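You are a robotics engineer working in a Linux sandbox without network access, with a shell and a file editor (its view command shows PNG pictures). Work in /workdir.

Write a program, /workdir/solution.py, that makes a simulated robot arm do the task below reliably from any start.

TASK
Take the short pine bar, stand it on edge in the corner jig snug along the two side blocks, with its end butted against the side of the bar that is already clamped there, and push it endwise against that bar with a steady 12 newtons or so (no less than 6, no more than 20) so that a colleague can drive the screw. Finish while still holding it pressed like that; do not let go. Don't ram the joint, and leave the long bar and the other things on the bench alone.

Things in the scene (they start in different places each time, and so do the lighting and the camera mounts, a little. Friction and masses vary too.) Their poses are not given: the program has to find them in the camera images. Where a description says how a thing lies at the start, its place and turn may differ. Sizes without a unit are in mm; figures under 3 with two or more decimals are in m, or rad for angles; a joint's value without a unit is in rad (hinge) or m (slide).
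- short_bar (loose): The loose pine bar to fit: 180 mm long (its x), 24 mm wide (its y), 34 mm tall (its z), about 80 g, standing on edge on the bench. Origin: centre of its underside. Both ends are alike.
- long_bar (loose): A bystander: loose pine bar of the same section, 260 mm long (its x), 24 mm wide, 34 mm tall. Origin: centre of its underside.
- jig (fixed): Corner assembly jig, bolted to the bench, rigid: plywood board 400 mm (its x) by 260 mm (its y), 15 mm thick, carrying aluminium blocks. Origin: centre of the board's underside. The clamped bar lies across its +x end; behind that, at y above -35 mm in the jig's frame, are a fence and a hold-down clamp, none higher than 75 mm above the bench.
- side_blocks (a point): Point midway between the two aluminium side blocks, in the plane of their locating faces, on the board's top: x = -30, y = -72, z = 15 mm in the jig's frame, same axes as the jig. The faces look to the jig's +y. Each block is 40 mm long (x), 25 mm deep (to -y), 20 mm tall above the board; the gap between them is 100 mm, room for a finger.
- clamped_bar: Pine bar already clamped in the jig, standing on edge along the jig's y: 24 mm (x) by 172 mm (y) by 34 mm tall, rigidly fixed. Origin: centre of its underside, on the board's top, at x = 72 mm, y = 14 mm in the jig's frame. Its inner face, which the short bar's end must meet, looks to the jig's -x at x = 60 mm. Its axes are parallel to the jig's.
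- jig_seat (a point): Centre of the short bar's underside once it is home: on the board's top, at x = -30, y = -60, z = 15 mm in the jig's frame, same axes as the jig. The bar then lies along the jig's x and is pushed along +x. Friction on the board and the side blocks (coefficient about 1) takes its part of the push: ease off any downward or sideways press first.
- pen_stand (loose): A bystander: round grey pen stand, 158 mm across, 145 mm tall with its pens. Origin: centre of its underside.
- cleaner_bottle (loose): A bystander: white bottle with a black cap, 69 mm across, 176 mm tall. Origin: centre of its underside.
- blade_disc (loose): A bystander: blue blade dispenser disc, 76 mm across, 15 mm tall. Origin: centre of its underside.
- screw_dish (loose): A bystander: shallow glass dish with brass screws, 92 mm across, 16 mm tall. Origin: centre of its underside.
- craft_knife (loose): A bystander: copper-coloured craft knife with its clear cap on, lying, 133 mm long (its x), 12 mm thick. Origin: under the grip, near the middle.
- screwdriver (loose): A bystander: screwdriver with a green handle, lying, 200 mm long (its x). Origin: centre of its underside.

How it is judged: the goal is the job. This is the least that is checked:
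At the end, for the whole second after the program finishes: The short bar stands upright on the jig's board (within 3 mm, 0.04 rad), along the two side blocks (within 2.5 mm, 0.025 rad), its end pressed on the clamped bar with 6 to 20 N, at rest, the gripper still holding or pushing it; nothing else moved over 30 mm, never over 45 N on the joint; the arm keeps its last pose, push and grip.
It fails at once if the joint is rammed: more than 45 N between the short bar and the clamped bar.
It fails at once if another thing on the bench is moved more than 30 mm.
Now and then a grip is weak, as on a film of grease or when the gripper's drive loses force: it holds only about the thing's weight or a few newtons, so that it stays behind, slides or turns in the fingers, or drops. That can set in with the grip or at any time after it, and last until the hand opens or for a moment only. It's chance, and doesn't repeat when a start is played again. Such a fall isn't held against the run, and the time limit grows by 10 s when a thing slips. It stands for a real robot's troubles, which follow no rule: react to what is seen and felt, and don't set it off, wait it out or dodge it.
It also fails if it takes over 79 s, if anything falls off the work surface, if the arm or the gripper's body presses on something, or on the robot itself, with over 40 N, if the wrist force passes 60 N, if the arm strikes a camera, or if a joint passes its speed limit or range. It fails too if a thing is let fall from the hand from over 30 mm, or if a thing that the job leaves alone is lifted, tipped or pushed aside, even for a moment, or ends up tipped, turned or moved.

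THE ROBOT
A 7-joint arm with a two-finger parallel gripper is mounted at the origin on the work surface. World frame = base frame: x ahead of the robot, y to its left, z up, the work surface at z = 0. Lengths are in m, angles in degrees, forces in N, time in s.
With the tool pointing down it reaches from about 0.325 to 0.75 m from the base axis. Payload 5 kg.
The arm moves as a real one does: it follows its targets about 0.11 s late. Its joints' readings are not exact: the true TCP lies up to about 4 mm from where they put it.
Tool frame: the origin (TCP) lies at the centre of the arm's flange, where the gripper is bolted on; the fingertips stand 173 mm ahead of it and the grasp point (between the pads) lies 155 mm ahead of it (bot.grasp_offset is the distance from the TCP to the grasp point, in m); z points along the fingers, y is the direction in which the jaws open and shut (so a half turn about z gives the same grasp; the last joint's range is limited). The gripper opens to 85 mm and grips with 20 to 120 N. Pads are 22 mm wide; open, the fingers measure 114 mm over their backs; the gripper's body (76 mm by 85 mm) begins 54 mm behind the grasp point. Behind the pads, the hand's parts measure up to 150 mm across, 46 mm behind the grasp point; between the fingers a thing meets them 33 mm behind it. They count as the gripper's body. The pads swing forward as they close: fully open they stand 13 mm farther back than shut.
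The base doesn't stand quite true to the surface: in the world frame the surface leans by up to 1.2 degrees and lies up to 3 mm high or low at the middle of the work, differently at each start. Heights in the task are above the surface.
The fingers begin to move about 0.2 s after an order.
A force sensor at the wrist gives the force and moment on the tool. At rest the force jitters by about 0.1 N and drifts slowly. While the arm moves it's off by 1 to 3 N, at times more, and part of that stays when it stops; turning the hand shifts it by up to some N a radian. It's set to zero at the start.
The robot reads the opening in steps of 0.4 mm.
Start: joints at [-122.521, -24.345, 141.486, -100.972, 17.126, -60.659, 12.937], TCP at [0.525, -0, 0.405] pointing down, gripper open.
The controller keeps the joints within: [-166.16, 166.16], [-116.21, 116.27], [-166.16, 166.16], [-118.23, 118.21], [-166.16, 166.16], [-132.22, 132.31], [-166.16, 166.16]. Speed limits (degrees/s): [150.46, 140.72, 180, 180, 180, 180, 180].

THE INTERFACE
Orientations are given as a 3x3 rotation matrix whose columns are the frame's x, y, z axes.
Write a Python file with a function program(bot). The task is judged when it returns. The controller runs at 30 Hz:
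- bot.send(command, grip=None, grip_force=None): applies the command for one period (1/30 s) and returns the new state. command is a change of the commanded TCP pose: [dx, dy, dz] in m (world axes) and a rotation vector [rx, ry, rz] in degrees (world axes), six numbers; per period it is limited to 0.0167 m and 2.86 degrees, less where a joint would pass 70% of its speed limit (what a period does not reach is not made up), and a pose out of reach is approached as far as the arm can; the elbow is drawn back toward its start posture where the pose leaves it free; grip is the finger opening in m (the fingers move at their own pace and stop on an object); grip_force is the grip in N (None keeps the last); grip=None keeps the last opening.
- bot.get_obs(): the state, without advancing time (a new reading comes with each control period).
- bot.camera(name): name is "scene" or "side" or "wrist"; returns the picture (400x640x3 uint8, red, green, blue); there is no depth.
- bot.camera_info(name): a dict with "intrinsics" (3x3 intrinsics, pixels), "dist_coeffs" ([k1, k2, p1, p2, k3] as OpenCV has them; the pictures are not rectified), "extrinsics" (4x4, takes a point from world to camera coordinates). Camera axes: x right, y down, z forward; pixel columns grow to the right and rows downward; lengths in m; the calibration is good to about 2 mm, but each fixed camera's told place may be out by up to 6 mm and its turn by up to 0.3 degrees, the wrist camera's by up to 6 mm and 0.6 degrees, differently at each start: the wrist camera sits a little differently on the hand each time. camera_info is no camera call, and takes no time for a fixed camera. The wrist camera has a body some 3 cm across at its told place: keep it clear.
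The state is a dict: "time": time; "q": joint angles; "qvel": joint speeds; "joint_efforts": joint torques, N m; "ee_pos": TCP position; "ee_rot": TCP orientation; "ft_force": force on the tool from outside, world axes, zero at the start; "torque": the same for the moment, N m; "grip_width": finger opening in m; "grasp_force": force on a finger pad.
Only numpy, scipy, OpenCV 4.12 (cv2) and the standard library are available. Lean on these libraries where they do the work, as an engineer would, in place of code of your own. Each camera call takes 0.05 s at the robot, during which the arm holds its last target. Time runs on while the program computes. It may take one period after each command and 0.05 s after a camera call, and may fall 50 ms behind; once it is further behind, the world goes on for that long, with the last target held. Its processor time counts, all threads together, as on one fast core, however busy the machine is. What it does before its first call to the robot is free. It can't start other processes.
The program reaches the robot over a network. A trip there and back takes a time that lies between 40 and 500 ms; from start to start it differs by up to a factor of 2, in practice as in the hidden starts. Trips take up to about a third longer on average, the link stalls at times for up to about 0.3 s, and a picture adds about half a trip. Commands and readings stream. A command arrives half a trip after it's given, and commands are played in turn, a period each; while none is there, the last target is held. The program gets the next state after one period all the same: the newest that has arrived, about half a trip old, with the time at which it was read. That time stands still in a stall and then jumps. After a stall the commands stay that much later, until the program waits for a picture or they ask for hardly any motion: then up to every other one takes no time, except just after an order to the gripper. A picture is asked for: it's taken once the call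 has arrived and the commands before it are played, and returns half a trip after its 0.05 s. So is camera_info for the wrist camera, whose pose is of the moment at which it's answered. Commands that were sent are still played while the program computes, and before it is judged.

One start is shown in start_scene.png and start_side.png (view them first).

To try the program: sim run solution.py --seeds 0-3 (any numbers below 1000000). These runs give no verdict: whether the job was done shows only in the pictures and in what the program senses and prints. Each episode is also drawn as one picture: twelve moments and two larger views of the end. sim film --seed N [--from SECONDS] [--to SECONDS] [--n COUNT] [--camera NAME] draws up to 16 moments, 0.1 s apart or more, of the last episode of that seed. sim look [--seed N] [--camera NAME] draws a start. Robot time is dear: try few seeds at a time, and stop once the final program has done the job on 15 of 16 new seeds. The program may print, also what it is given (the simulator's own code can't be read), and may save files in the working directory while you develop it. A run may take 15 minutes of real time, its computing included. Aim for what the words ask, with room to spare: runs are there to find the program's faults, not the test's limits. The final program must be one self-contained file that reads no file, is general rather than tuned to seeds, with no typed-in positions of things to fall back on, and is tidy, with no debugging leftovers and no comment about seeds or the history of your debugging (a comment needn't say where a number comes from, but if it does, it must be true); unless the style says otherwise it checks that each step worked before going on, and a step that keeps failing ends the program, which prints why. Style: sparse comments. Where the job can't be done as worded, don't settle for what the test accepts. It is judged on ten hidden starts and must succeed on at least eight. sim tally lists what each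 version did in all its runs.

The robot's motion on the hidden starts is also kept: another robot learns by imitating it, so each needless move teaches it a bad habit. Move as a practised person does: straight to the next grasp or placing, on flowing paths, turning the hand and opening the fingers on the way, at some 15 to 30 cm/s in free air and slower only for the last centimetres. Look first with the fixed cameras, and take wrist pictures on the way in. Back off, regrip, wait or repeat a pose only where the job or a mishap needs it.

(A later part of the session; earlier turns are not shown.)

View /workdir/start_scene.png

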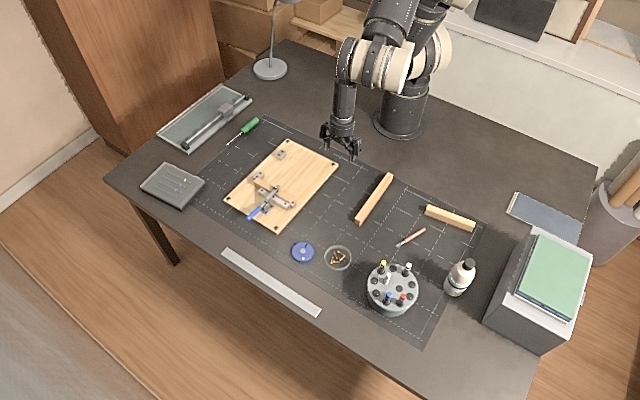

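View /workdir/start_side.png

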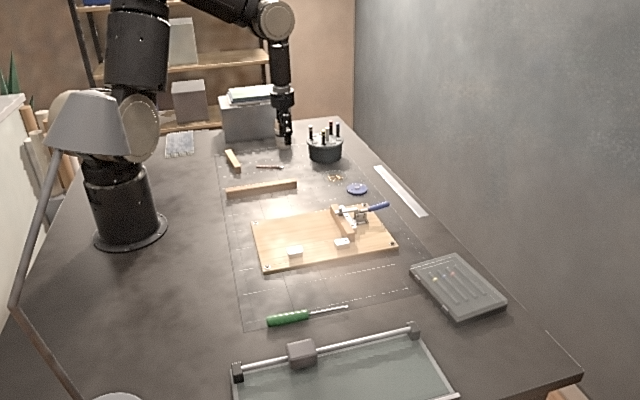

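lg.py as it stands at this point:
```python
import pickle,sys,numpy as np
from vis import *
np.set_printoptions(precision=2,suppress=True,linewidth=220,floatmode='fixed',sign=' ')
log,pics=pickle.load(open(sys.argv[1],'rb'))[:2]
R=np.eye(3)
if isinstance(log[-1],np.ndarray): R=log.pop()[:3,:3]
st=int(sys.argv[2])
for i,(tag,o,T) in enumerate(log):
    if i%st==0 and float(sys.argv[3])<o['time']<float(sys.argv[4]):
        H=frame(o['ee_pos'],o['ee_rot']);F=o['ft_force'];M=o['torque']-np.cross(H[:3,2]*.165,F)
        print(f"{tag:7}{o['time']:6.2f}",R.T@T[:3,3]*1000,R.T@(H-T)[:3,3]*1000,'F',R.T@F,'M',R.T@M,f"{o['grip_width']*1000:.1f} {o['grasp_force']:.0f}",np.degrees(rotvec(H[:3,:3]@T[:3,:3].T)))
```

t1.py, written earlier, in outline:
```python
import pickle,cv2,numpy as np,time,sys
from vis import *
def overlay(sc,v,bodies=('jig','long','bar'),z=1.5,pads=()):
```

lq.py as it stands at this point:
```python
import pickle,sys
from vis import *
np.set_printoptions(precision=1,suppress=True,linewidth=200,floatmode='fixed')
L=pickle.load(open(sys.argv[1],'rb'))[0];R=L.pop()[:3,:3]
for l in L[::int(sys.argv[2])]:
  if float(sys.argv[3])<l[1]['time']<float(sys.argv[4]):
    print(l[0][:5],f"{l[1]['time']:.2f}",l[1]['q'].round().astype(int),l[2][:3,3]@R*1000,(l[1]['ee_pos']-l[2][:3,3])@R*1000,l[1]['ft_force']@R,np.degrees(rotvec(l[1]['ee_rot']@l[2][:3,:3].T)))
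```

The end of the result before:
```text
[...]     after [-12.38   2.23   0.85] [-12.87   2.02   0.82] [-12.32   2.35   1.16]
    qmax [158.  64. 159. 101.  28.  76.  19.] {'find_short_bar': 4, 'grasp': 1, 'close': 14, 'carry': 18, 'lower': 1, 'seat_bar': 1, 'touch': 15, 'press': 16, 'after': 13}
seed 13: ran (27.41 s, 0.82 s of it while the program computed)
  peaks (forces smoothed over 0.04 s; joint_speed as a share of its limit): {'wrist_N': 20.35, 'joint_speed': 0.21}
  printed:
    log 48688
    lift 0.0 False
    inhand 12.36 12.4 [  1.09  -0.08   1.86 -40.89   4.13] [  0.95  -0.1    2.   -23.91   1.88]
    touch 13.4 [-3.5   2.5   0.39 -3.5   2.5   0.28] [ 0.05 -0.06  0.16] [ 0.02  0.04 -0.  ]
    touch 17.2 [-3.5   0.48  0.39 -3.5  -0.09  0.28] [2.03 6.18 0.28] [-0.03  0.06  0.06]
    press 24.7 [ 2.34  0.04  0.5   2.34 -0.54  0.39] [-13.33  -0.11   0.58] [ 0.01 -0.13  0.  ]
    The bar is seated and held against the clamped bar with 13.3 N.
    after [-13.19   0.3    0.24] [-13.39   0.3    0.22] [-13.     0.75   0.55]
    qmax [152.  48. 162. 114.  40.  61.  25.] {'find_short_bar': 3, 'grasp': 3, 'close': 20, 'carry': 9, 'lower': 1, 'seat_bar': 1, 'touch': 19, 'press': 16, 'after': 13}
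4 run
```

```bash
cd /workdir; python3 lg.py d/e48688.pkl 5 11.5 26|cut -c1-135; python3 - <<'E'
from t1 import *
log,pics,sd,hold=pickle.load(open('d/e34803.pkl','rb'));print(sd['tall'],[l[2][:3,3]*1000 for l in log[:-1] if l[0]=='carry'][::20])
out=[pickle.load(open(f'd/e{k}.pkl','rb'))[1][-1][1] for k in (63249,14453,34803,48688)]
cv2.imwrite('pics/a.png',cv2.resize(np.vstack([np.hstack(out[:2]),np.hstack(out[2:])])[...,::-1],None,fx=1.4,fy=1.4))
E
ls -t pics|head -4
```

View /workdir/pics/a.png

```text
touch   11.56 [505.05 -89.93 205.21] [ 0.22  0.05  0.75] F [ 0.25  0.61 -0.46] M [-0.10  0.04 -0.02] 22.6 82 [ 0.02 -0.05  0.00]
touch   11.72 [505.05 -89.93 205.01] [ 0.16  0.03  0.65] F [ 0.16  0.57 -0.73] M [-0.10  0.02 -0.02] 22.6 82 [ 0.02 -0.04 -0.00]
touch   11.89 [505.05 -89.93 204.76] [ 0.14  0.01  0.67] F [ 0.54  0.36 -0.73] M [-0.06  0.08 -0.01] 22.6 82 [ 0.02 -0.04 -0.00]
touch   12.07 [505.05 -89.93 204.51] [ 0.12  0.01  0.69] F [ 0.32  0.31 -0.79] M [-0.06  0.05 -0.01] 22.6 82 [ 0.02 -0.04 -0.00]
touch   12.25 [505.05 -89.93 204.26] [ 0.15  0.02  0.72] F [ 0.43  0.51 -0.51] M [-0.08  0.06 -0.02] 22.6 82 [ 0.02 -0.04 -0.00]
touch   12.41 [505.05 -89.93 204.01] [ 0.13  0.02  0.71] F [ 0.45  0.74 -0.50] M [-0.13  0.07 -0.02] 22.6 82 [ 0.02 -0.04 -0.00]
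touch   12.57 [505.05 -89.93 203.76] [ 0.13 -0.00  0.70] F [ 0.30  0.44 -0.58] M [-0.08  0.05 -0.01] 22.6 82 [ 0.02 -0.04 -0.00]
touch   12.72 [505.05 -89.93 203.51] [ 0.13  0.00  0.74] F [ 0.35  0.52 -0.67] M [-0.09  0.05 -0.01] 22.6 82 [ 0.02 -0.04 -0.00]
touch   12.91 [505.05 -89.93 203.26] [ 0.13  0.01  0.72] F [ 0.27  0.37 -0.44] M [-0.07  0.05 -0.01] 22.6 82 [ 0.02 -0.04 -0.00]
touch   13.07 [505.05 -89.93 203.01] [ 0.14  0.01  0.71] F [ 0.58  0.69  0.75] M [-0.11  0.10 -0.02] 22.6 82 [ 0.02 -0.04 -0.00]
touch   13.24 [505.11 -89.93 203.97] [ 0.11 -0.01 -0.29] F [-2.26  1.51 12.96] M [-0.13  0.17 -0.03] 22.6 84 [ 0.02 -0.06 -0.01]
touch   13.42 [504.93 -89.93 204.10] [ 0.30 -0.08 -0.38] F [ 0.09  0.38 -0.04] M [-0.05  0.08 -0.02] 22.6 82 [ 0.03 -0.00 -0.02]
touch   13.51 [504.93 -90.20 204.10] [ 0.38  0.10 -0.06] F [ 0.29  0.22 -0.18] M [-0.04  0.05 -0.01] 22.6 82 [ 0.01 -0.02 -0.02]
touch   13.74 [504.93 -90.20 204.10] [ 0.10  0.24  0.35] F [ 0.44  0.49 -0.15] M [-0.08  0.07 -0.02] 22.6 82 [ 0.03 -0.05 -0.01]
touch   13.90 [504.93 -90.53 204.10] [ 0.14  0.65  0.33] F [ 0.41  0.56 -0.48] M [-0.09  0.07 -0.01] 22.6 82 [ 0.03 -0.05  0.01]
touch   14.07 [504.93 -90.87 204.10] [ 0.12  0.81  0.18] F [ 0.15  0.43 -0.20] M [-0.07  0.03 -0.01] 22.6 82 [ 0.01 -0.03  0.01]
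touch   14.23 [504.93 -91.20 204.10] [ 0.12  0.90  0.16] F [ 0.25  0.64 -0.50] M [-0.11  0.04 -0.01] 22.6 82 [ 0.01 -0.03  0.01]
touch   14.38 [504.93 -91.53 204.10] [ 0.13  0.92  0.25] F [ 0.54  0.71 -0.49] M [-0.12  0.08 -0.02] 22.6 82 [ 0.02 -0.04 -0.00]
touch   14.57 [504.93 -91.87 204.10] [ 0.10  0.84  0.27] F [ 0.57  0.57 -1.00] M [-0.10  0.08 -0.02] 22.6 82 [ 0.02 -0.04 -0.01]
touch   14.75 [504.93 -92.20 204.10] [ 0.07  0.79  0.23] F [ 0.47  0.47 -0.93] M [-0.08  0.07 -0.01] 22.6 82 [ 0.02 -0.03 -0.01]
touch   14.91 [504.93 -92.53 204.10] [ 0.05  0.81  0.23] F [ 0.26  0.59 -0.92] M [-0.11  0.03 -0.01] 22.6 82 [ 0.02 -0.03 -0.01]
touch   15.07 [504.93 -92.87 204.10] [ 0.02  0.82  0.23] F [ 0.26  0.51 -0.81] M [-0.09  0.03 -0.01] 22.6 82 [ 0.02 -0.03 -0.01]
touch   15.23 [504.93 -93.20 204.10] [-0.01  0.83  0.22] F [ 0.74  1.79 -0.64] M [-0.08  0.05  0.07] 22.6 82 [ 0.02 -0.03  0.01]
touch   15.39 [504.93 -92.44 204.10] [-0.02 -0.09  0.19] F [ 1.01  3.69 -0.33] M [-0.03  0.03  0.23] 22.6 83 [ 0.03 -0.02 -0.02]
touch   15.56 [504.93 -92.60 204.10] [-0.04 -0.08  0.17] F [ 0.43  7.33  0.66] M [ 0.02 -0.00  0.27] 22.6 83 [ 0.05 -0.02 -0.13]
touch   15.75 [504.93 -92.76 204.10] [ 0.02  0.06  0.17] F [-0.45  5.95 -0.98] M [ 0.00  0.05  0.28] 22.6 83 [ 0.07 -0.02 -0.25]
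touch   15.91 [504.93 -92.92 204.10] [ 0.24  0.29  0.27] F [-0.43  3.95 -0.81] M [-0.08  0.08  0.13] 22.6 82 [ 0.04 -0.05 -0.31]
touch   16.08 [504.93 -93.08 204.10] [ 0.45  0.54  0.36] F [ 0.18  1.33 -0.83] M [-0.06  0.03 -0.08] 22.6 82 [ 0.01 -0.07 -0.29]
touch   16.25 [504.93 -93.24 204.10] [ 0.35  0.63  0.30] F [ 0.92  3.50 -0.70] M [ 0.02  0.00 -0.21] 22.6 82 [ 0.03 -0.07 -0.32]
touch   16.40 [504.93 -92.77 204.10] [ 0.32  0.09  0.28] F [ 1.61  6.19 -0.37] M [ 0.03  0.03 -0.36] 22.6 83 [ 0.04 -0.07 -0.21]
touch   16.57 [504.93 -92.53 204.10] [ 0.32 -0.17  0.26] F [ 1.58  7.36 -0.30] M [ 0.07  0.05 -0.51] 22.6 83 [ 0.06 -0.07  0.05]
touch   16.74 [504.93 -92.30 204.10] [ 0.29 -0.37  0.26] F [ 1.79  7.29 -0.51] M [ 0.06  0.07 -0.54] 22.6 83 [ 0.06 -0.07  0.30]
touch   16.91 [504.93 -92.22 204.10] [ 0.26 -0.47  0.29] F [ 2.23  5.94 -0.59] M [ 0.03  0.07 -0.40] 22.6 82 [ 0.05 -0.08  0.25]
touch   17.03 [504.93 -92.22 204.10] [ 0.27 -0.47  0.30] F [ 2.32  6.70 -0.31] M [ 0.04  0.07 -0.21] 22.6 82 [ 0.05 -0.08  0.13]
touch   17.25 [504.93 -92.22 204.10] [ 0.26 -0.47  0.30] F [ 1.98  6.17 -0.33] M [ 0.03  0.05  0.02] 22.6 82 [ 0.04 -0.08 -0.01]
press   17.42 [505.43 -92.15 204.10] [-0.32 -0.46  0.28] F [ 1.60  4.78 -0.49] M [-0.02  0.05  0.02] 22.6 82 [ 0.03 -0.06 -0.01]
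press   17.57 [505.93 -92.10 204.10] [-0.90 -0.50  0.28] F [ 1.29  3.57 -0.49] M [-0.05  0.06  0.02] 22.6 82 [ 0.02 -0.04 -0.02]
press   17.71 [506.43 -92.07 204.10] [-1.41 -0.46  0.26] F [ 0.97  2.31 -0.26] M [-0.04  0.08  0.01] 22.6 82 [ 0.00 -0.03 -0.02]
press   17.87 [506.93 -92.07 204.10] [-1.71 -0.34  0.26] F [ 0.13  0.38 -0.37] M [-0.07  0.02 -0.02] 22.6 82 [-0.01 -0.02 -0.01]
press   18.06 [507.43 -92.16 204.10] [-1.08  0.42  0.48] F [ 0.34  0.47 -0.27] M [-0.08  0.06 -0.02] 22.6 82 [ 0.01 -0.09  0.04]
press   18.23 [507.73 -92.25 204.10] [-0.92  0.36  0.38] F [ 0.00  0.42 -0.55] M [-0.07  0.00 -0.01] 22.6 82 [ 0.02 -0.07  0.02]
press   18.39 [508.23 -92.36 204.10] [-1.00  0.25  0.24] F [ 0.07  0.50 -0.62] M [-0.08  0.00 -0.01] 22.6 82 [ 0.01 -0.04 -0.00]
press   18.57 [508.73 -92.45 204.10] [-0.99  0.21  0.24] F [-0.02  0.30 -0.67] M [-0.05 -0.01 -0.01] 22.6 82 [ 0.01 -0.04 -0.00]
press   18.74 [509.23 -92.51 204.10] [-1.15  0.21  0.26] F [ 0.26  0.31 -0.61] M [-0.06  0.04 -0.01] 22.6 82 [ 0.02 -0.04 -0.00]
press   18.91 [509.73 -92.58 204.10] [-1.11  0.19  0.30] F [ 0.18  0.34 -0.68] M [-0.05  0.03 -0.02] 22.6 82 [ 0.02 -0.05 -0.00]
press   19.07 [510.23 -92.62 204.10] [-1.26  0.15  0.22] F [-1.88  0.66 -0.00] M [-0.06  0.06  0.01] 22.6 83 [ 0.03 -0.02 -0.00]
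press   19.24 [510.61 -92.64 204.09] [-1.46  0.06  0.15] F [-6.29  1.26  1.15] M [-0.06  0.10  0.04] 22.6 83 [ 0.03  0.04 -0.01]
press   19.41 [510.73 -92.64 204.09] [-1.41  0.01  0.06] F [-9.33  1.96  2.05] M [-0.06  0.09  0.02] 22.6 83 [ 0.05  0.10 -0.01]
press   19.57 [510.78 -92.62 204.10] [-1.29 -0.04 -0.03] F [-12.19   2.62   3.22] M [-0.03  0.12  0.01] 22.6 83 [ 0.06  0.16 -0.02]
press   19.74 [510.78 -92.59 204.12] [-1.18 -0.07 -0.18] F [-13.21   3.60   4.39] M [-0.05  0.04  0.01] 22.6 83 [ 0.06  0.19 -0.02]
press   19.91 [510.77 -92.56 204.15] [-1.12 -0.09 -0.33] F [-11.79   3.48   3.82] M [-0.03  0.03  0.01] 22.6 83 [ 0.06  0.21 -0.02]
press   20.05 [510.79 -92.53 204.16] [-1.10 -0.08 -0.44] F [-9.60  3.39  3.14] M [-0.06 -0.01 -0.01] 22.6 83 [ 0.05  0.24 -0.02]
press   20.24 [510.88 -92.50 204.17] [-1.14 -0.09 -0.43] F [-8.74  1.56  1.09] M [-0.04 -0.00 -0.02] 22.6 83 [ 0.05  0.25 -0.02]
press   20.41 [510.95 -92.50 204.18] [-1.20 -0.09 -0.40] F [-9.57  1.11  0.81] M [-0.07  0.08 -0.02] 22.6 83 [ 0.05  0.25 -0.02]
press   20.57 [511.02 -92.50 204.18] [-1.23 -0.08 -0.38] F [-9.91  0.97  1.04] M [-0.07  0.08 -0.01] 22.6 83 [ 0.05  0.26 -0.02]
press   20.75 [511.07 -92.50 204.18] [-1.29 -0.08 -0.42] F [-9.80  1.21  1.58] M [-0.04  0.08 -0.00] 22.6 83 [ 0.05  0.27 -0.02]
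press   20.91 [511.13 -92.50 204.19] [-1.31 -0.09 -0.43] F [-10.27   1.48   1.94] M [-0.05  0.03  0.00] 22.6 83 [ 0.05  0.27 -0.02]
press   21.08 [511.18 -92.49 204.20] [-1.36 -0.10 -0.44] F [-10.28   1.68   2.09] M [-0.05  0.05  0.01] 22.6 83 [ 0.05  0.28 -0.02]
press   21.25 [511.23 -92.49 204.21] [-1.38 -0.11 -0.46] F [-10.49   1.80   2.21] M [-0.05  0.05  0.01] 22.6 83 [ 0.05  0.29 -0.02]
press   21.38 [511.27 -92.48 204.22] [-1.41 -0.13 -0.46] F [-10.85   1.89   2.33] M [-0.06  0.02  0.01] 22.6 83 [ 0.05  0.29 -0.02]
press   21.51 [511.31 -92.47 204.23] [-1.43 -0.13 -0.48] F [-10.88   1.83   2.26] M [-0.05  0.05  0.01] 22.6 83 [ 0.05  0.30 -0.02]
press   21.51 [511.31 -92.47 204.23] [-1.43 -0.13 -0.48] F [-10.88   1.83   2.26] M [-0.05  0.05  0.01] 22.6 83 [ 0.05  0.30 -0.02]
press   21.89 [511.32 -92.46 204.23] [-1.40 -0.13 -0.49] F [-11.60   1.19   1.93] M [-0.03  0.05  0.01] 22.6 83 [ 0.06  0.31 -0.02]
press   22.07 [511.34 -92.46 204.24] [-1.41 -0.13 -0.49] F [-12.19   1.24   2.47] M [-0.03  0.04  0.01] 22.6 83 [ 0.05  0.31 -0.02]
press   22.21 [511.34 -92.46 204.25] [-1.40 -0.14 -0.49] F [-12.77   1.18   2.02] M [-0.07  0.04  0.01] 22.6 83 [ 0.06  0.32 -0.02]
press   22.41 [511.33 -92.46 204.26] [-1.38 -0.15 -0.50] F [-13.25   0.93   1.92] M [-0.07  0.08  0.01] 22.6 83 [ 0.06  0.32 -0.02]
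press   22.58 [511.31 -92.47 204.27] [-1.34 -0.14 -0.49] F [-13.91   0.68   1.96] M [-0.06  0.08  0.00] 22.6 83 [ 0.06  0.32 -0.02]
press   22.73 [511.27 -92.48 204.28] [-1.30 -0.13 -0.49] F [-14.42   0.59   1.79] M [-0.09  0.11 -0.01] 22.6 83 [ 0.06  0.33 -0.02]
press   22.90 [511.21 -92.49 204.29] [-1.21 -0.09 -0.48] F [-15.68   0.12   1.73] M [-0.10  0.13 -0.03] 22.6 83 [ 0.06  0.33 -0.03]
press   23.07 [511.13 -92.51 204.30] [-1.15 -0.06 -0.46] F [-15.35   0.06   1.10] M [-0.12  0.18 -0.05] 22.6 83 [ 0.07  0.33 -0.02]
press   23.24 [511.11 -92.52 204.30] [-1.15 -0.08 -0.42] F [-15.21  -0.05   0.55] M [-0.11  0.17 -0.05] 22.6 83 [ 0.07  0.32 -0.03]
press   23.40 [511.04 -92.54 204.30] [-1.08 -0.05 -0.43] F [-15.05   0.29   0.70] M [-0.08  0.16 -0.02] 22.6 83 [ 0.06  0.32 -0.02]
press   23.57 [510.98 -92.56 204.30] [-1.06 -0.04 -0.45] F [-14.52  -0.16   0.85] M [-0.07  0.16 -0.05] 22.6 83 [ 0.06  0.31 -0.02]
press   23.71 [510.93 -92.58 204.29] [-1.03 -0.02 -0.41] F [-14.14  -0.01   0.33] M [-0.06  0.21 -0.03] 22.6 83 [ 0.06  0.30 -0.02]
press   23.91 [510.92 -92.59 204.28] [-1.04 -0.02 -0.39] F [-13.88   0.19   0.07] M [-0.10  0.19 -0.04] 22.6 83 [ 0.06  0.30 -0.02]
press   24.07 [510.88 -92.61 204.26] [-0.99 -0.01 -0.37] F [-13.79   0.37   0.02] M [-0.07  0.17 -0.01] 22.6 83 [ 0.06  0.29 -0.02]
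press   24.24 [510.85 -92.62 204.24] [-0.98  0.02 -0.38] F [-13.71   0.08   0.41] M [-0.08  0.13 -0.03] 22.6 83 [ 0.06  0.29 -0.01]
press   24.41 [510.82 -92.64 204.23] [-0.96  0.02 -0.36] F [-13.65   0.19   0.24] M [-0.06  0.13 -0.02] 22.6 83 [ 0.06  0.28 -0.01]
press   24.57 [510.79 -92.66 204.21] [-0.95  0.03 -0.36] F [-13.23   0.41   0.35] M [-0.08  0.16 -0.01] 22.6 83 [ 0.06  0.28 -0.01]
after   24.73 [510.78 -92.67 204.20] [-0.95  0.04 -0.37] F [-13.20   0.47   0.45] M [-0.08  0.14 -0.01] 22.6 83 [ 0.06  0.28 -0.01]
after   24.91 [510.78 -92.67 204.20] [-0.95  0.02 -0.37] F [-13.28   0.34   0.33] M [-0.05  0.10 -0.00] 22.6 83 [ 0.06  0.28 -0.01]
after   25.06 [510.78 -92.67 204.20] [-0.96  0.02 -0.38] F [-13.15   0.47   0.33] M [-0.07  0.13 -0.01] 22.6 83 [ 0.06  0.28 -0.01]
after   25.22 [510.78 -92.67 204.20] [-0.96  0.01 -0.38] F [-13.35   0.47   0.32] M [-0.09  0.10 -0.01] 22.6 83 [ 0.06  0.28 -0.01]
after   25.38 [510.78 -92.67 204.20] [-0.96  0.03 -0.38] F [-13.28   0.61   0.29] M [-0.09  0.11 -0.00] 22.6 83 [ 0.06  0.28 -0.01]
after   25.57 [510.78 -92.67 204.20] [-0.95  0.02 -0.38] F [-13.00   0.38   0.22] M [-0.05  0.15 -0.01] 22.6 83 [ 0.06  0.28 -0.01]
after   25.74 [510.78 -92.67 204.20] [-0.96  0.02 -0.38] F [-13.11   0.50   0.50] M [-0.08  0.13 -0.01] 22.6 83 [ 0.06  0.28 -0.01]
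[(array([0.2, 0.6]), 0.099, 0.145), (array([0.6, 0.5]), 0.099, 0.145), (array([0.7, 0.3]), 0.099, 0.145), (array([0.9, 0.3]), 0.099, 0.145), (array([0.6, 0.5]), 0.055, 0.176)] [array([589.4, 371. , 181.7]), array([589.4, 371. , 274.5]), array([588.5, 362.2, 388.1]), array([574.2, 211. , 394.3]), array([557.2,  32.1, 394.3]), array([ 540.8, -141. ,  391.2]), array([ 537.6, -174.6,  292.1])]
a.png
film_28_13.png
film_28_12.png
film_28_5.png
```

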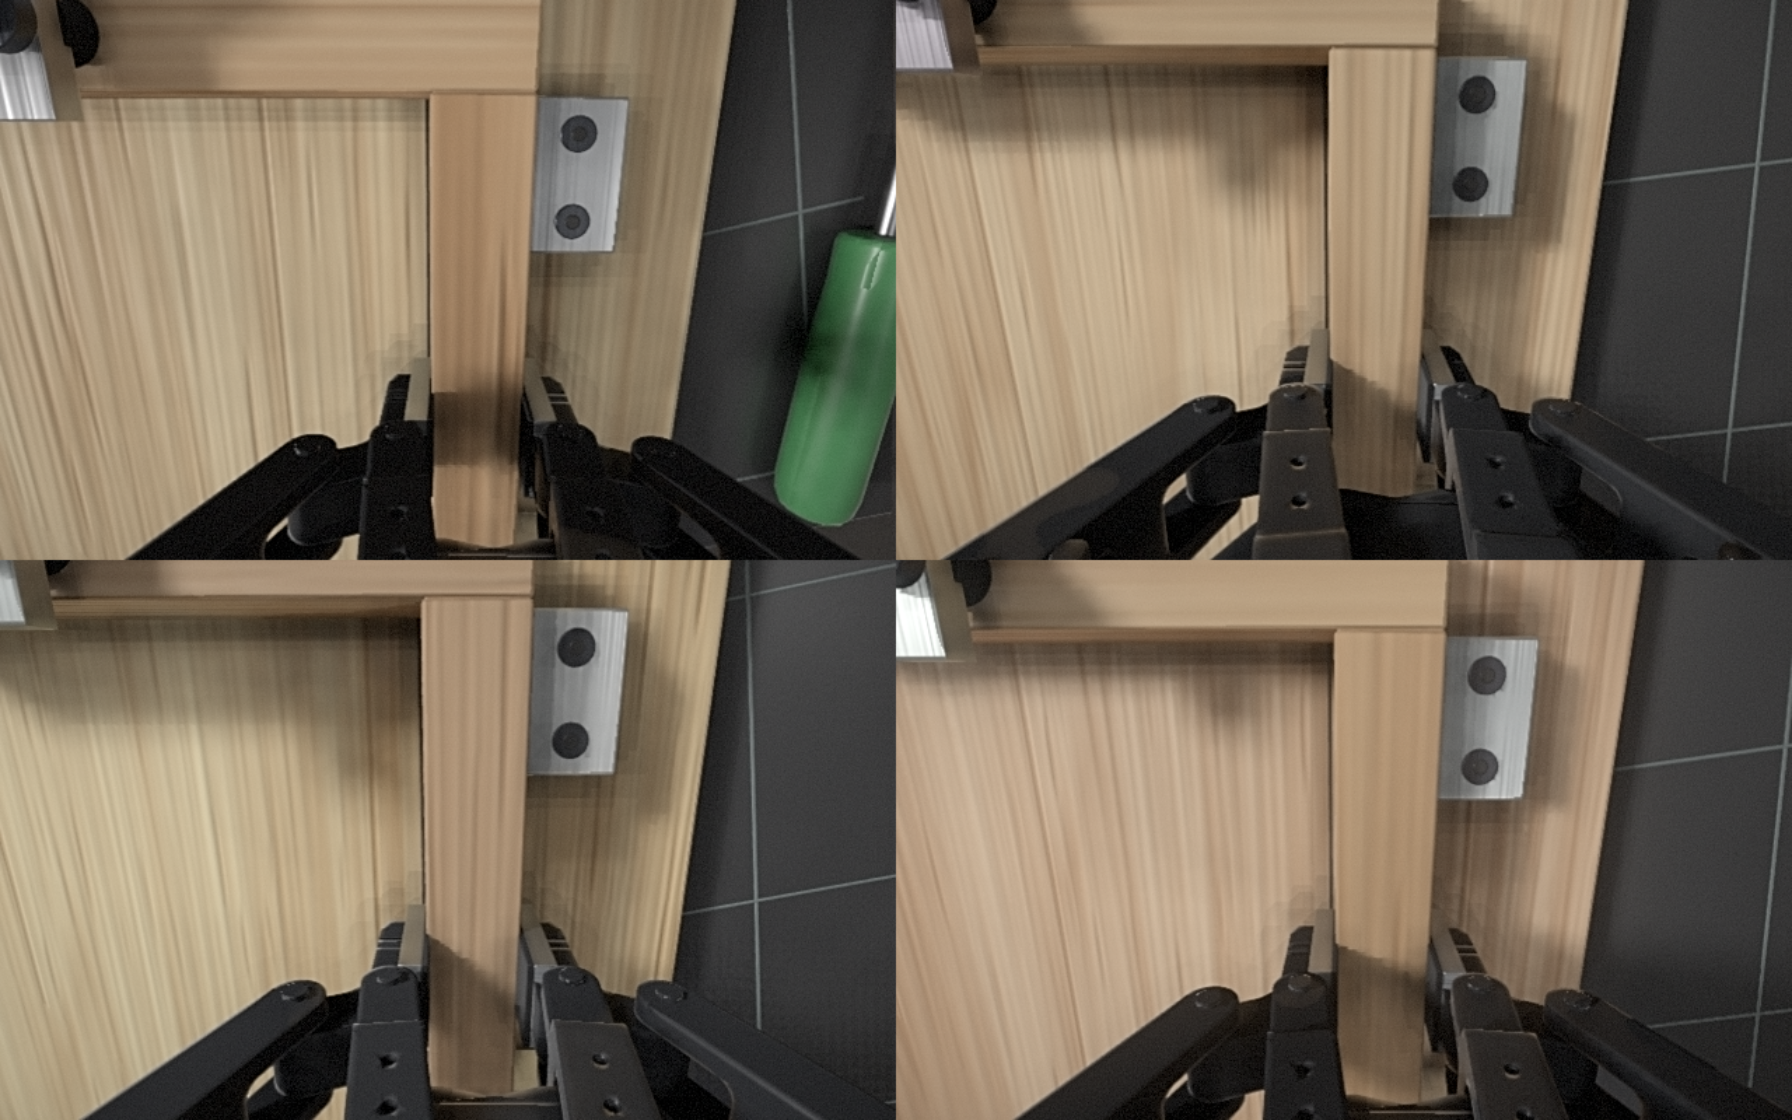

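View /workdir/pics/film_28_12.png

View /workdir/pics/film_28_2.png

```bash
cd /workdir; python3 lq.py d/e63249.pkl 8 6 16; for s in $(seq 100 135); do sim look --seed $s --camera scene; done > looks.txt; python3 - <<'E'
import cv2,numpy as np
fs=[l.split()[-1] for l in open('/workdir/looks.txt') if 'png' in l]
I=[cv2.imread(f) for f in fs];print(I[0].shape)
I=[cv2.resize(i,(640,400))[100:330,190:510] for i in I]
cv2.imwrite('/workdir/pics/a.png',np.vstack([np.hstack(I[r*6:r*6+6]) for r in range(6)]))
E
```

View /workdir/pics/a.png

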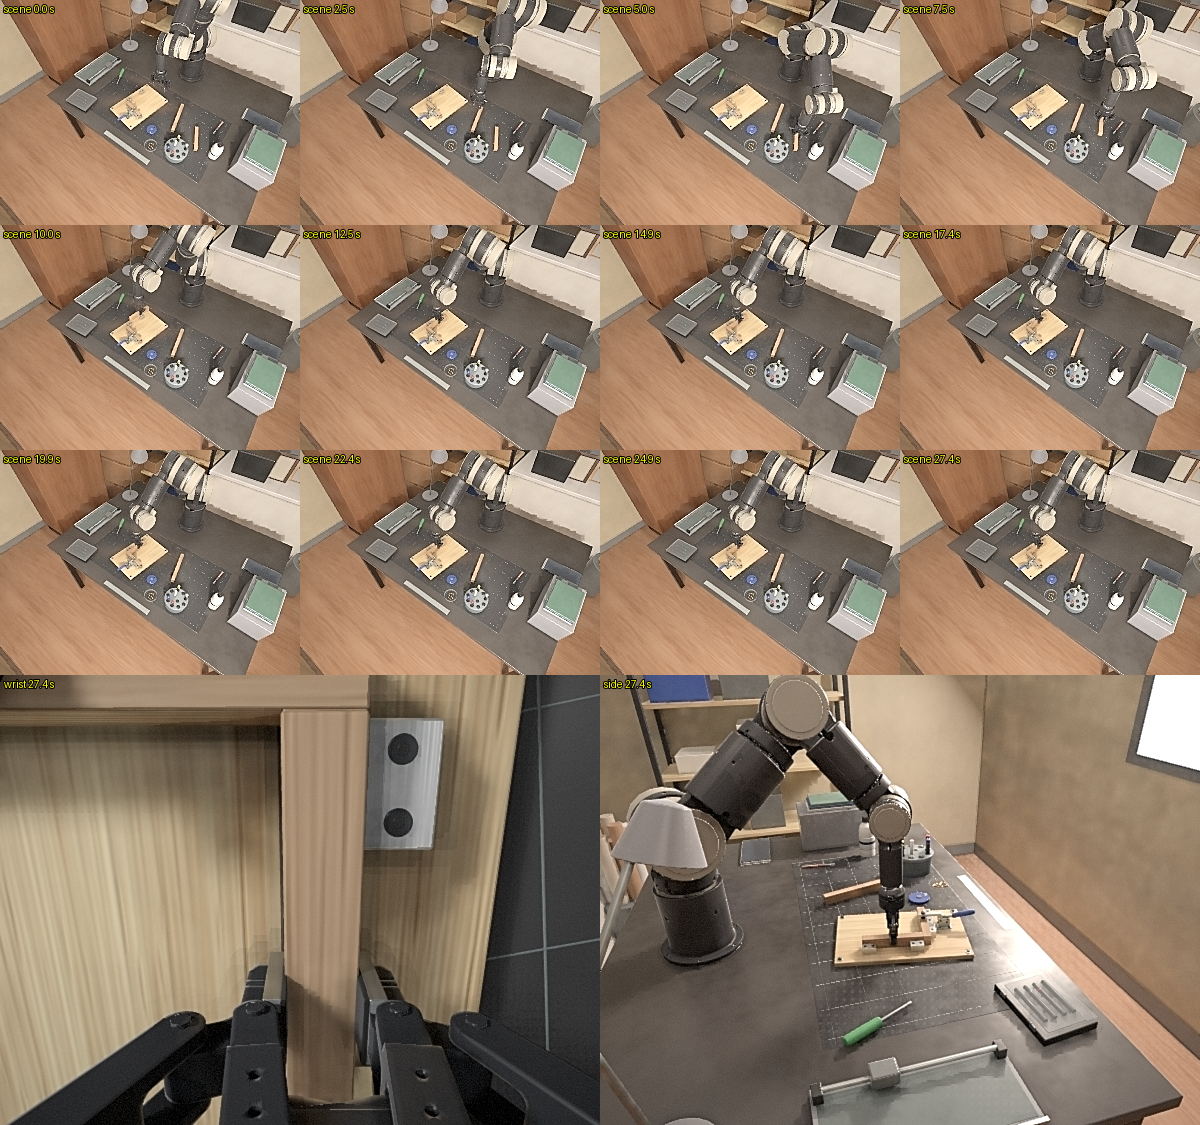

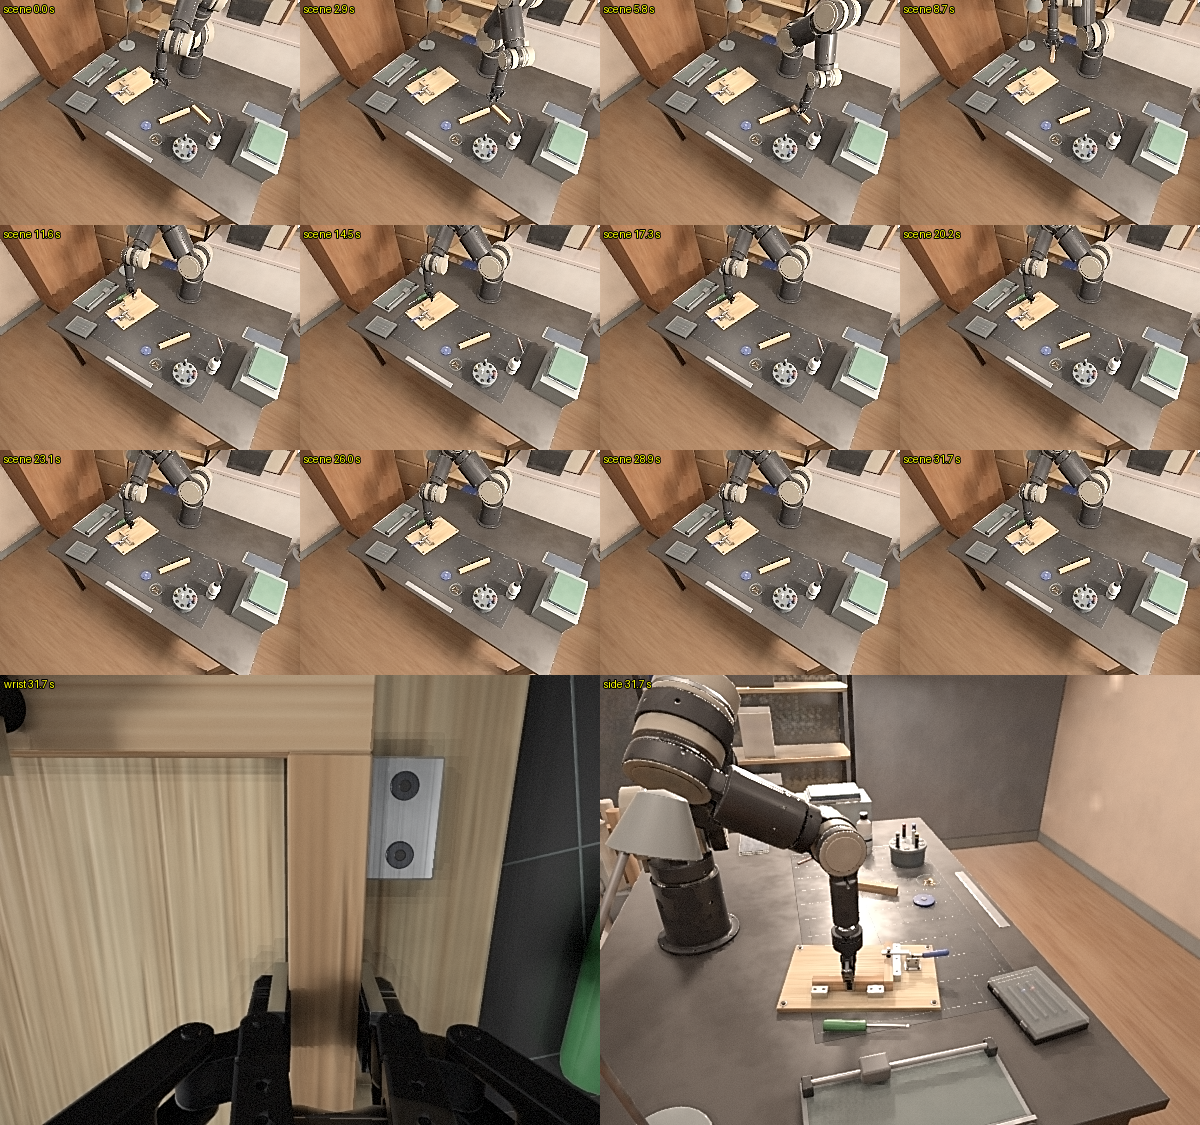

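```text
carry 6.02 [-101  -45  163 -108   26  -30  -25] [333.4 403.4 191.3] [ -0.5   1.1 -12.3] [-0.6  1.1 -0.9] [ 0.1 -0.0  0.8]
carry 6.28 [-100  -45  162 -108   26  -30  -25] [343.9 387.5 238.3] [-10.8  16.1 -56.8] [-0.5  0.8 -2.0] [-0.1  0.0  4.1]
carry 6.54 [ -99  -41  159 -109   26  -34  -24] [365.1 351.5 294.3] [-27.7  45.6 -79.2] [ 0.5  1.5 -1.5] [-0.1 -0.0  6.5]
carry 6.83 [ -97  -34  152 -111   24  -41  -22] [387.4 306.3 345.3] [-30.7  60.8 -68.8] [ 0.6  1.8 -0.6] [ 0.4 -0.2  6.7]
carry 7.08 [ -97  -27  146 -112   21  -47  -20] [407.1 255.5 391.8] [-29.0  71.4 -65.6] [ 0.1  1.4 -1.4] [ 0.4 -0.2  6.9]
carry 7.35 [ -95  -20  139 -112   17  -53  -18] [422.7 200.3 434.7] [-22.7  75.9 -59.3] [-1.1  1.2 -1.1] [ 0.3 -0.1  6.7]
carry 7.62 [ -92  -11  130 -113   10  -60  -14] [432.9 141.4 474.1] [-15.2  80.1 -55.2] [ 0.3  0.5 -0.1] [ 0.1 -0.1  6.6]
carry 7.88 [ -87    6  129 -114   -3  -70   -1] [437.1  79.5 510.0] [-12.1  97.7 -55.8] [-1.2  2.3 -2.0] [0.3 0.4 8.2]
carry 8.15 [-101   13  141 -111   -7  -78    4] [434.6  15.3 541.8] [  1.0  88.1 -46.8] [ 0.8 -0.8 -0.6] [ 1.1 -0.1  6.9]
carry 8.43 [-111   15  146 -107   -7  -85    4] [424.9 -50.5 568.5] [ 10.3  92.3 -39.9] [ 1.0  0.2 -0.9] [ 0.4 -0.0  7.0]
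carry 8.69 [-121   17  149 -104   -7  -91    2] [ 408.1 -117.2  588.2] [ 19.8  93.1 -30.7] [ 0.7  0.2 -1.4] [ 0.5 -0.1  6.9]
carry 8.96 [-129   18  151 -101   -8  -95   -1] [ 385.5 -184.6  596.8] [ 28.2  94.2 -17.1] [-0.5  0.0 -1.2] [ 0.4 -0.2  7.0]
carry 9.22 [-137   19  150  -99   -8  -97   -5] [ 362.8 -250.8  584.4] [30.7 95.9  8.7] [ 0.9  0.6 -2.1] [ 0.4 -0.3  7.3]
carry 9.47 [-145   18  147  -98   -9  -97  -11] [ 363.0 -298.2  534.1] [ 6.7 77.6 57.7] [ 0.8  0.6 -0.5] [ 0.5 -0.5  7.4]
carry 9.75 [-149   13  137 -100   -8  -89  -20] [ 391.3 -306.1  469.4] [-36.5  22.2  87.5] [ 0.2 -1.0 -0.6] [ 0.6 -1.0  6.9]
carry 10.01 [-135    6  111 -104   -8  -80  -24] [ 425.2 -293.5  407.7] [-60.6 -15.6 102.0] [-2.9 -2.0  1.1] [-1.5  1.8  5.4]
carry 10.28 [-114   21   99 -109  -20  -75  -10] [ 455.6 -272.7  346.2] [-46.9 -19.4  91.3] [ 0.4 -0.7 -1.6] [ 1.2 -0.6  8.5]
carry 10.54 [-104   28   90 -112  -28  -71    2] [ 472.7 -257.3  291.8] [-34.9 -19.4  88.8] [ 0.1  0.1 -1.2] [ 0.6 -0.1  7.2]
carry 10.82 [ -94   35   82 -115  -37  -66   14] [ 474.7 -255.4  271.3] [-11.8   0.8  45.7] [ 0.4 -0.8 -1.0] [0.7 0.0 4.1]
carry 11.07 [ -90   38   78 -116  -41  -63   19] [ 474.8 -255.4  269.6] [-5.7  7.5 13.0] [-0.3 -0.3 -1.2] [0.8 0.1 1.9]
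carry 11.69 [ -90   38   77 -116  -42  -62   20] [ 474.8 -255.4  269.6] [-5.3  5.0 10.5] [ 0.0 -0.6 -1.0] [ 0.0 -0.1  1.1]
carry 11.96 [ -90   38   77 -116  -42  -62   20] [ 474.8 -255.4  269.6] [-5.2  5.2 10.2] [ 0.1 -0.4 -0.8] [ 0.1 -0.1  1.2]
carry 12.21 [ -90   38   77 -116  -42  -62   20] [ 474.8 -255.4  269.6] [-5.2  5.2 10.2] [ 0.3 -0.4 -1.0] [ 0.1 -0.1  1.2]
carry 12.49 [ -90   38   77 -116  -42  -62   20] [ 471.7 -252.3  275.6] [-2.1  2.1  4.1] [ 0.4 -0.6 -0.9] [ 0.0 -0.0  0.5]
carry 12.76 [ -89   39   76 -116  -43  -62   21] [ 474.2 -254.8  270.7] [-2.3  2.2  4.5] [ 0.0 -0.6 -0.6] [-0.0 -0.0  0.5]
carry 13.02 [ -89   40   75 -115  -44  -62   21] [ 474.8 -255.4  269.6] [-0.5  1.1  0.1] [-0.0 -0.4 -1.1] [ 0.2 -0.0  0.2]
lower 13.72 [ -89   40   75 -115  -44  -62   21] [ 474.9 -256.0  267.3] [-0.1  0.5  2.4] [-0.1 -0.5 -0.8] [-0.0  0.0 -0.0]
lower 13.99 [ -88   40   75 -115  -44  -62   21] [ 475.6 -259.3  253.4] [-0.6  2.7 14.3] [-0.2 -0.3 -0.7] [-0.2  0.1 -0.1]
lower 14.23 [ -88   42   74 -115  -46  -61   22] [ 476.8 -265.1  229.6] [-1.0  5.4 24.3] [-0.3 -0.2 -0.9] [-0.1  0.1 -0.1]
lower 14.53 [ -87   45   71 -115  -50  -59   23] [ 477.9 -270.1  208.5] [-1.4  5.0 18.1] [-0.8 -0.6 -1.4] [ 0.1  0.2 -0.0]
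lower 14.78 [ -86   48   69 -115  -53  -58   23] [ 478.3 -272.3  199.7] [-0.7  2.7  7.5] [-0.5 -0.1 -0.8] [ 0.1  0.1 -0.0]
lower 15.05 [ -86   49   69 -115  -54  -58   24] [ 478.4 -272.6  198.2] [-0.1  0.3  1.7] [-0.2 -0.1 -0.9] [-0.0  0.0 -0.0]
touch 15.32 [ -86   49   69 -115  -54  -58   24] [ 478.4 -272.6  198.1] [ 0.1 -0.2  0.6] [-0.3 -0.2 -0.8] [-0.1 -0.0  0.0]
touch 15.57 [ -86   49   68 -115  -54  -58   24] [ 478.4 -272.6  197.7] [ 0.0 -0.1  0.6] [-0.4 -0.1 -0.6] [-0.0 -0.0  0.0]
touch 15.84 [ -86   49   68 -115  -54  -58   24] [ 478.4 -272.6  197.3] [ 0.0 -0.0  0.4] [-0.3 -0.2 -0.7] [-0.0 -0.0  0.0]
(400, 640, 3)
```

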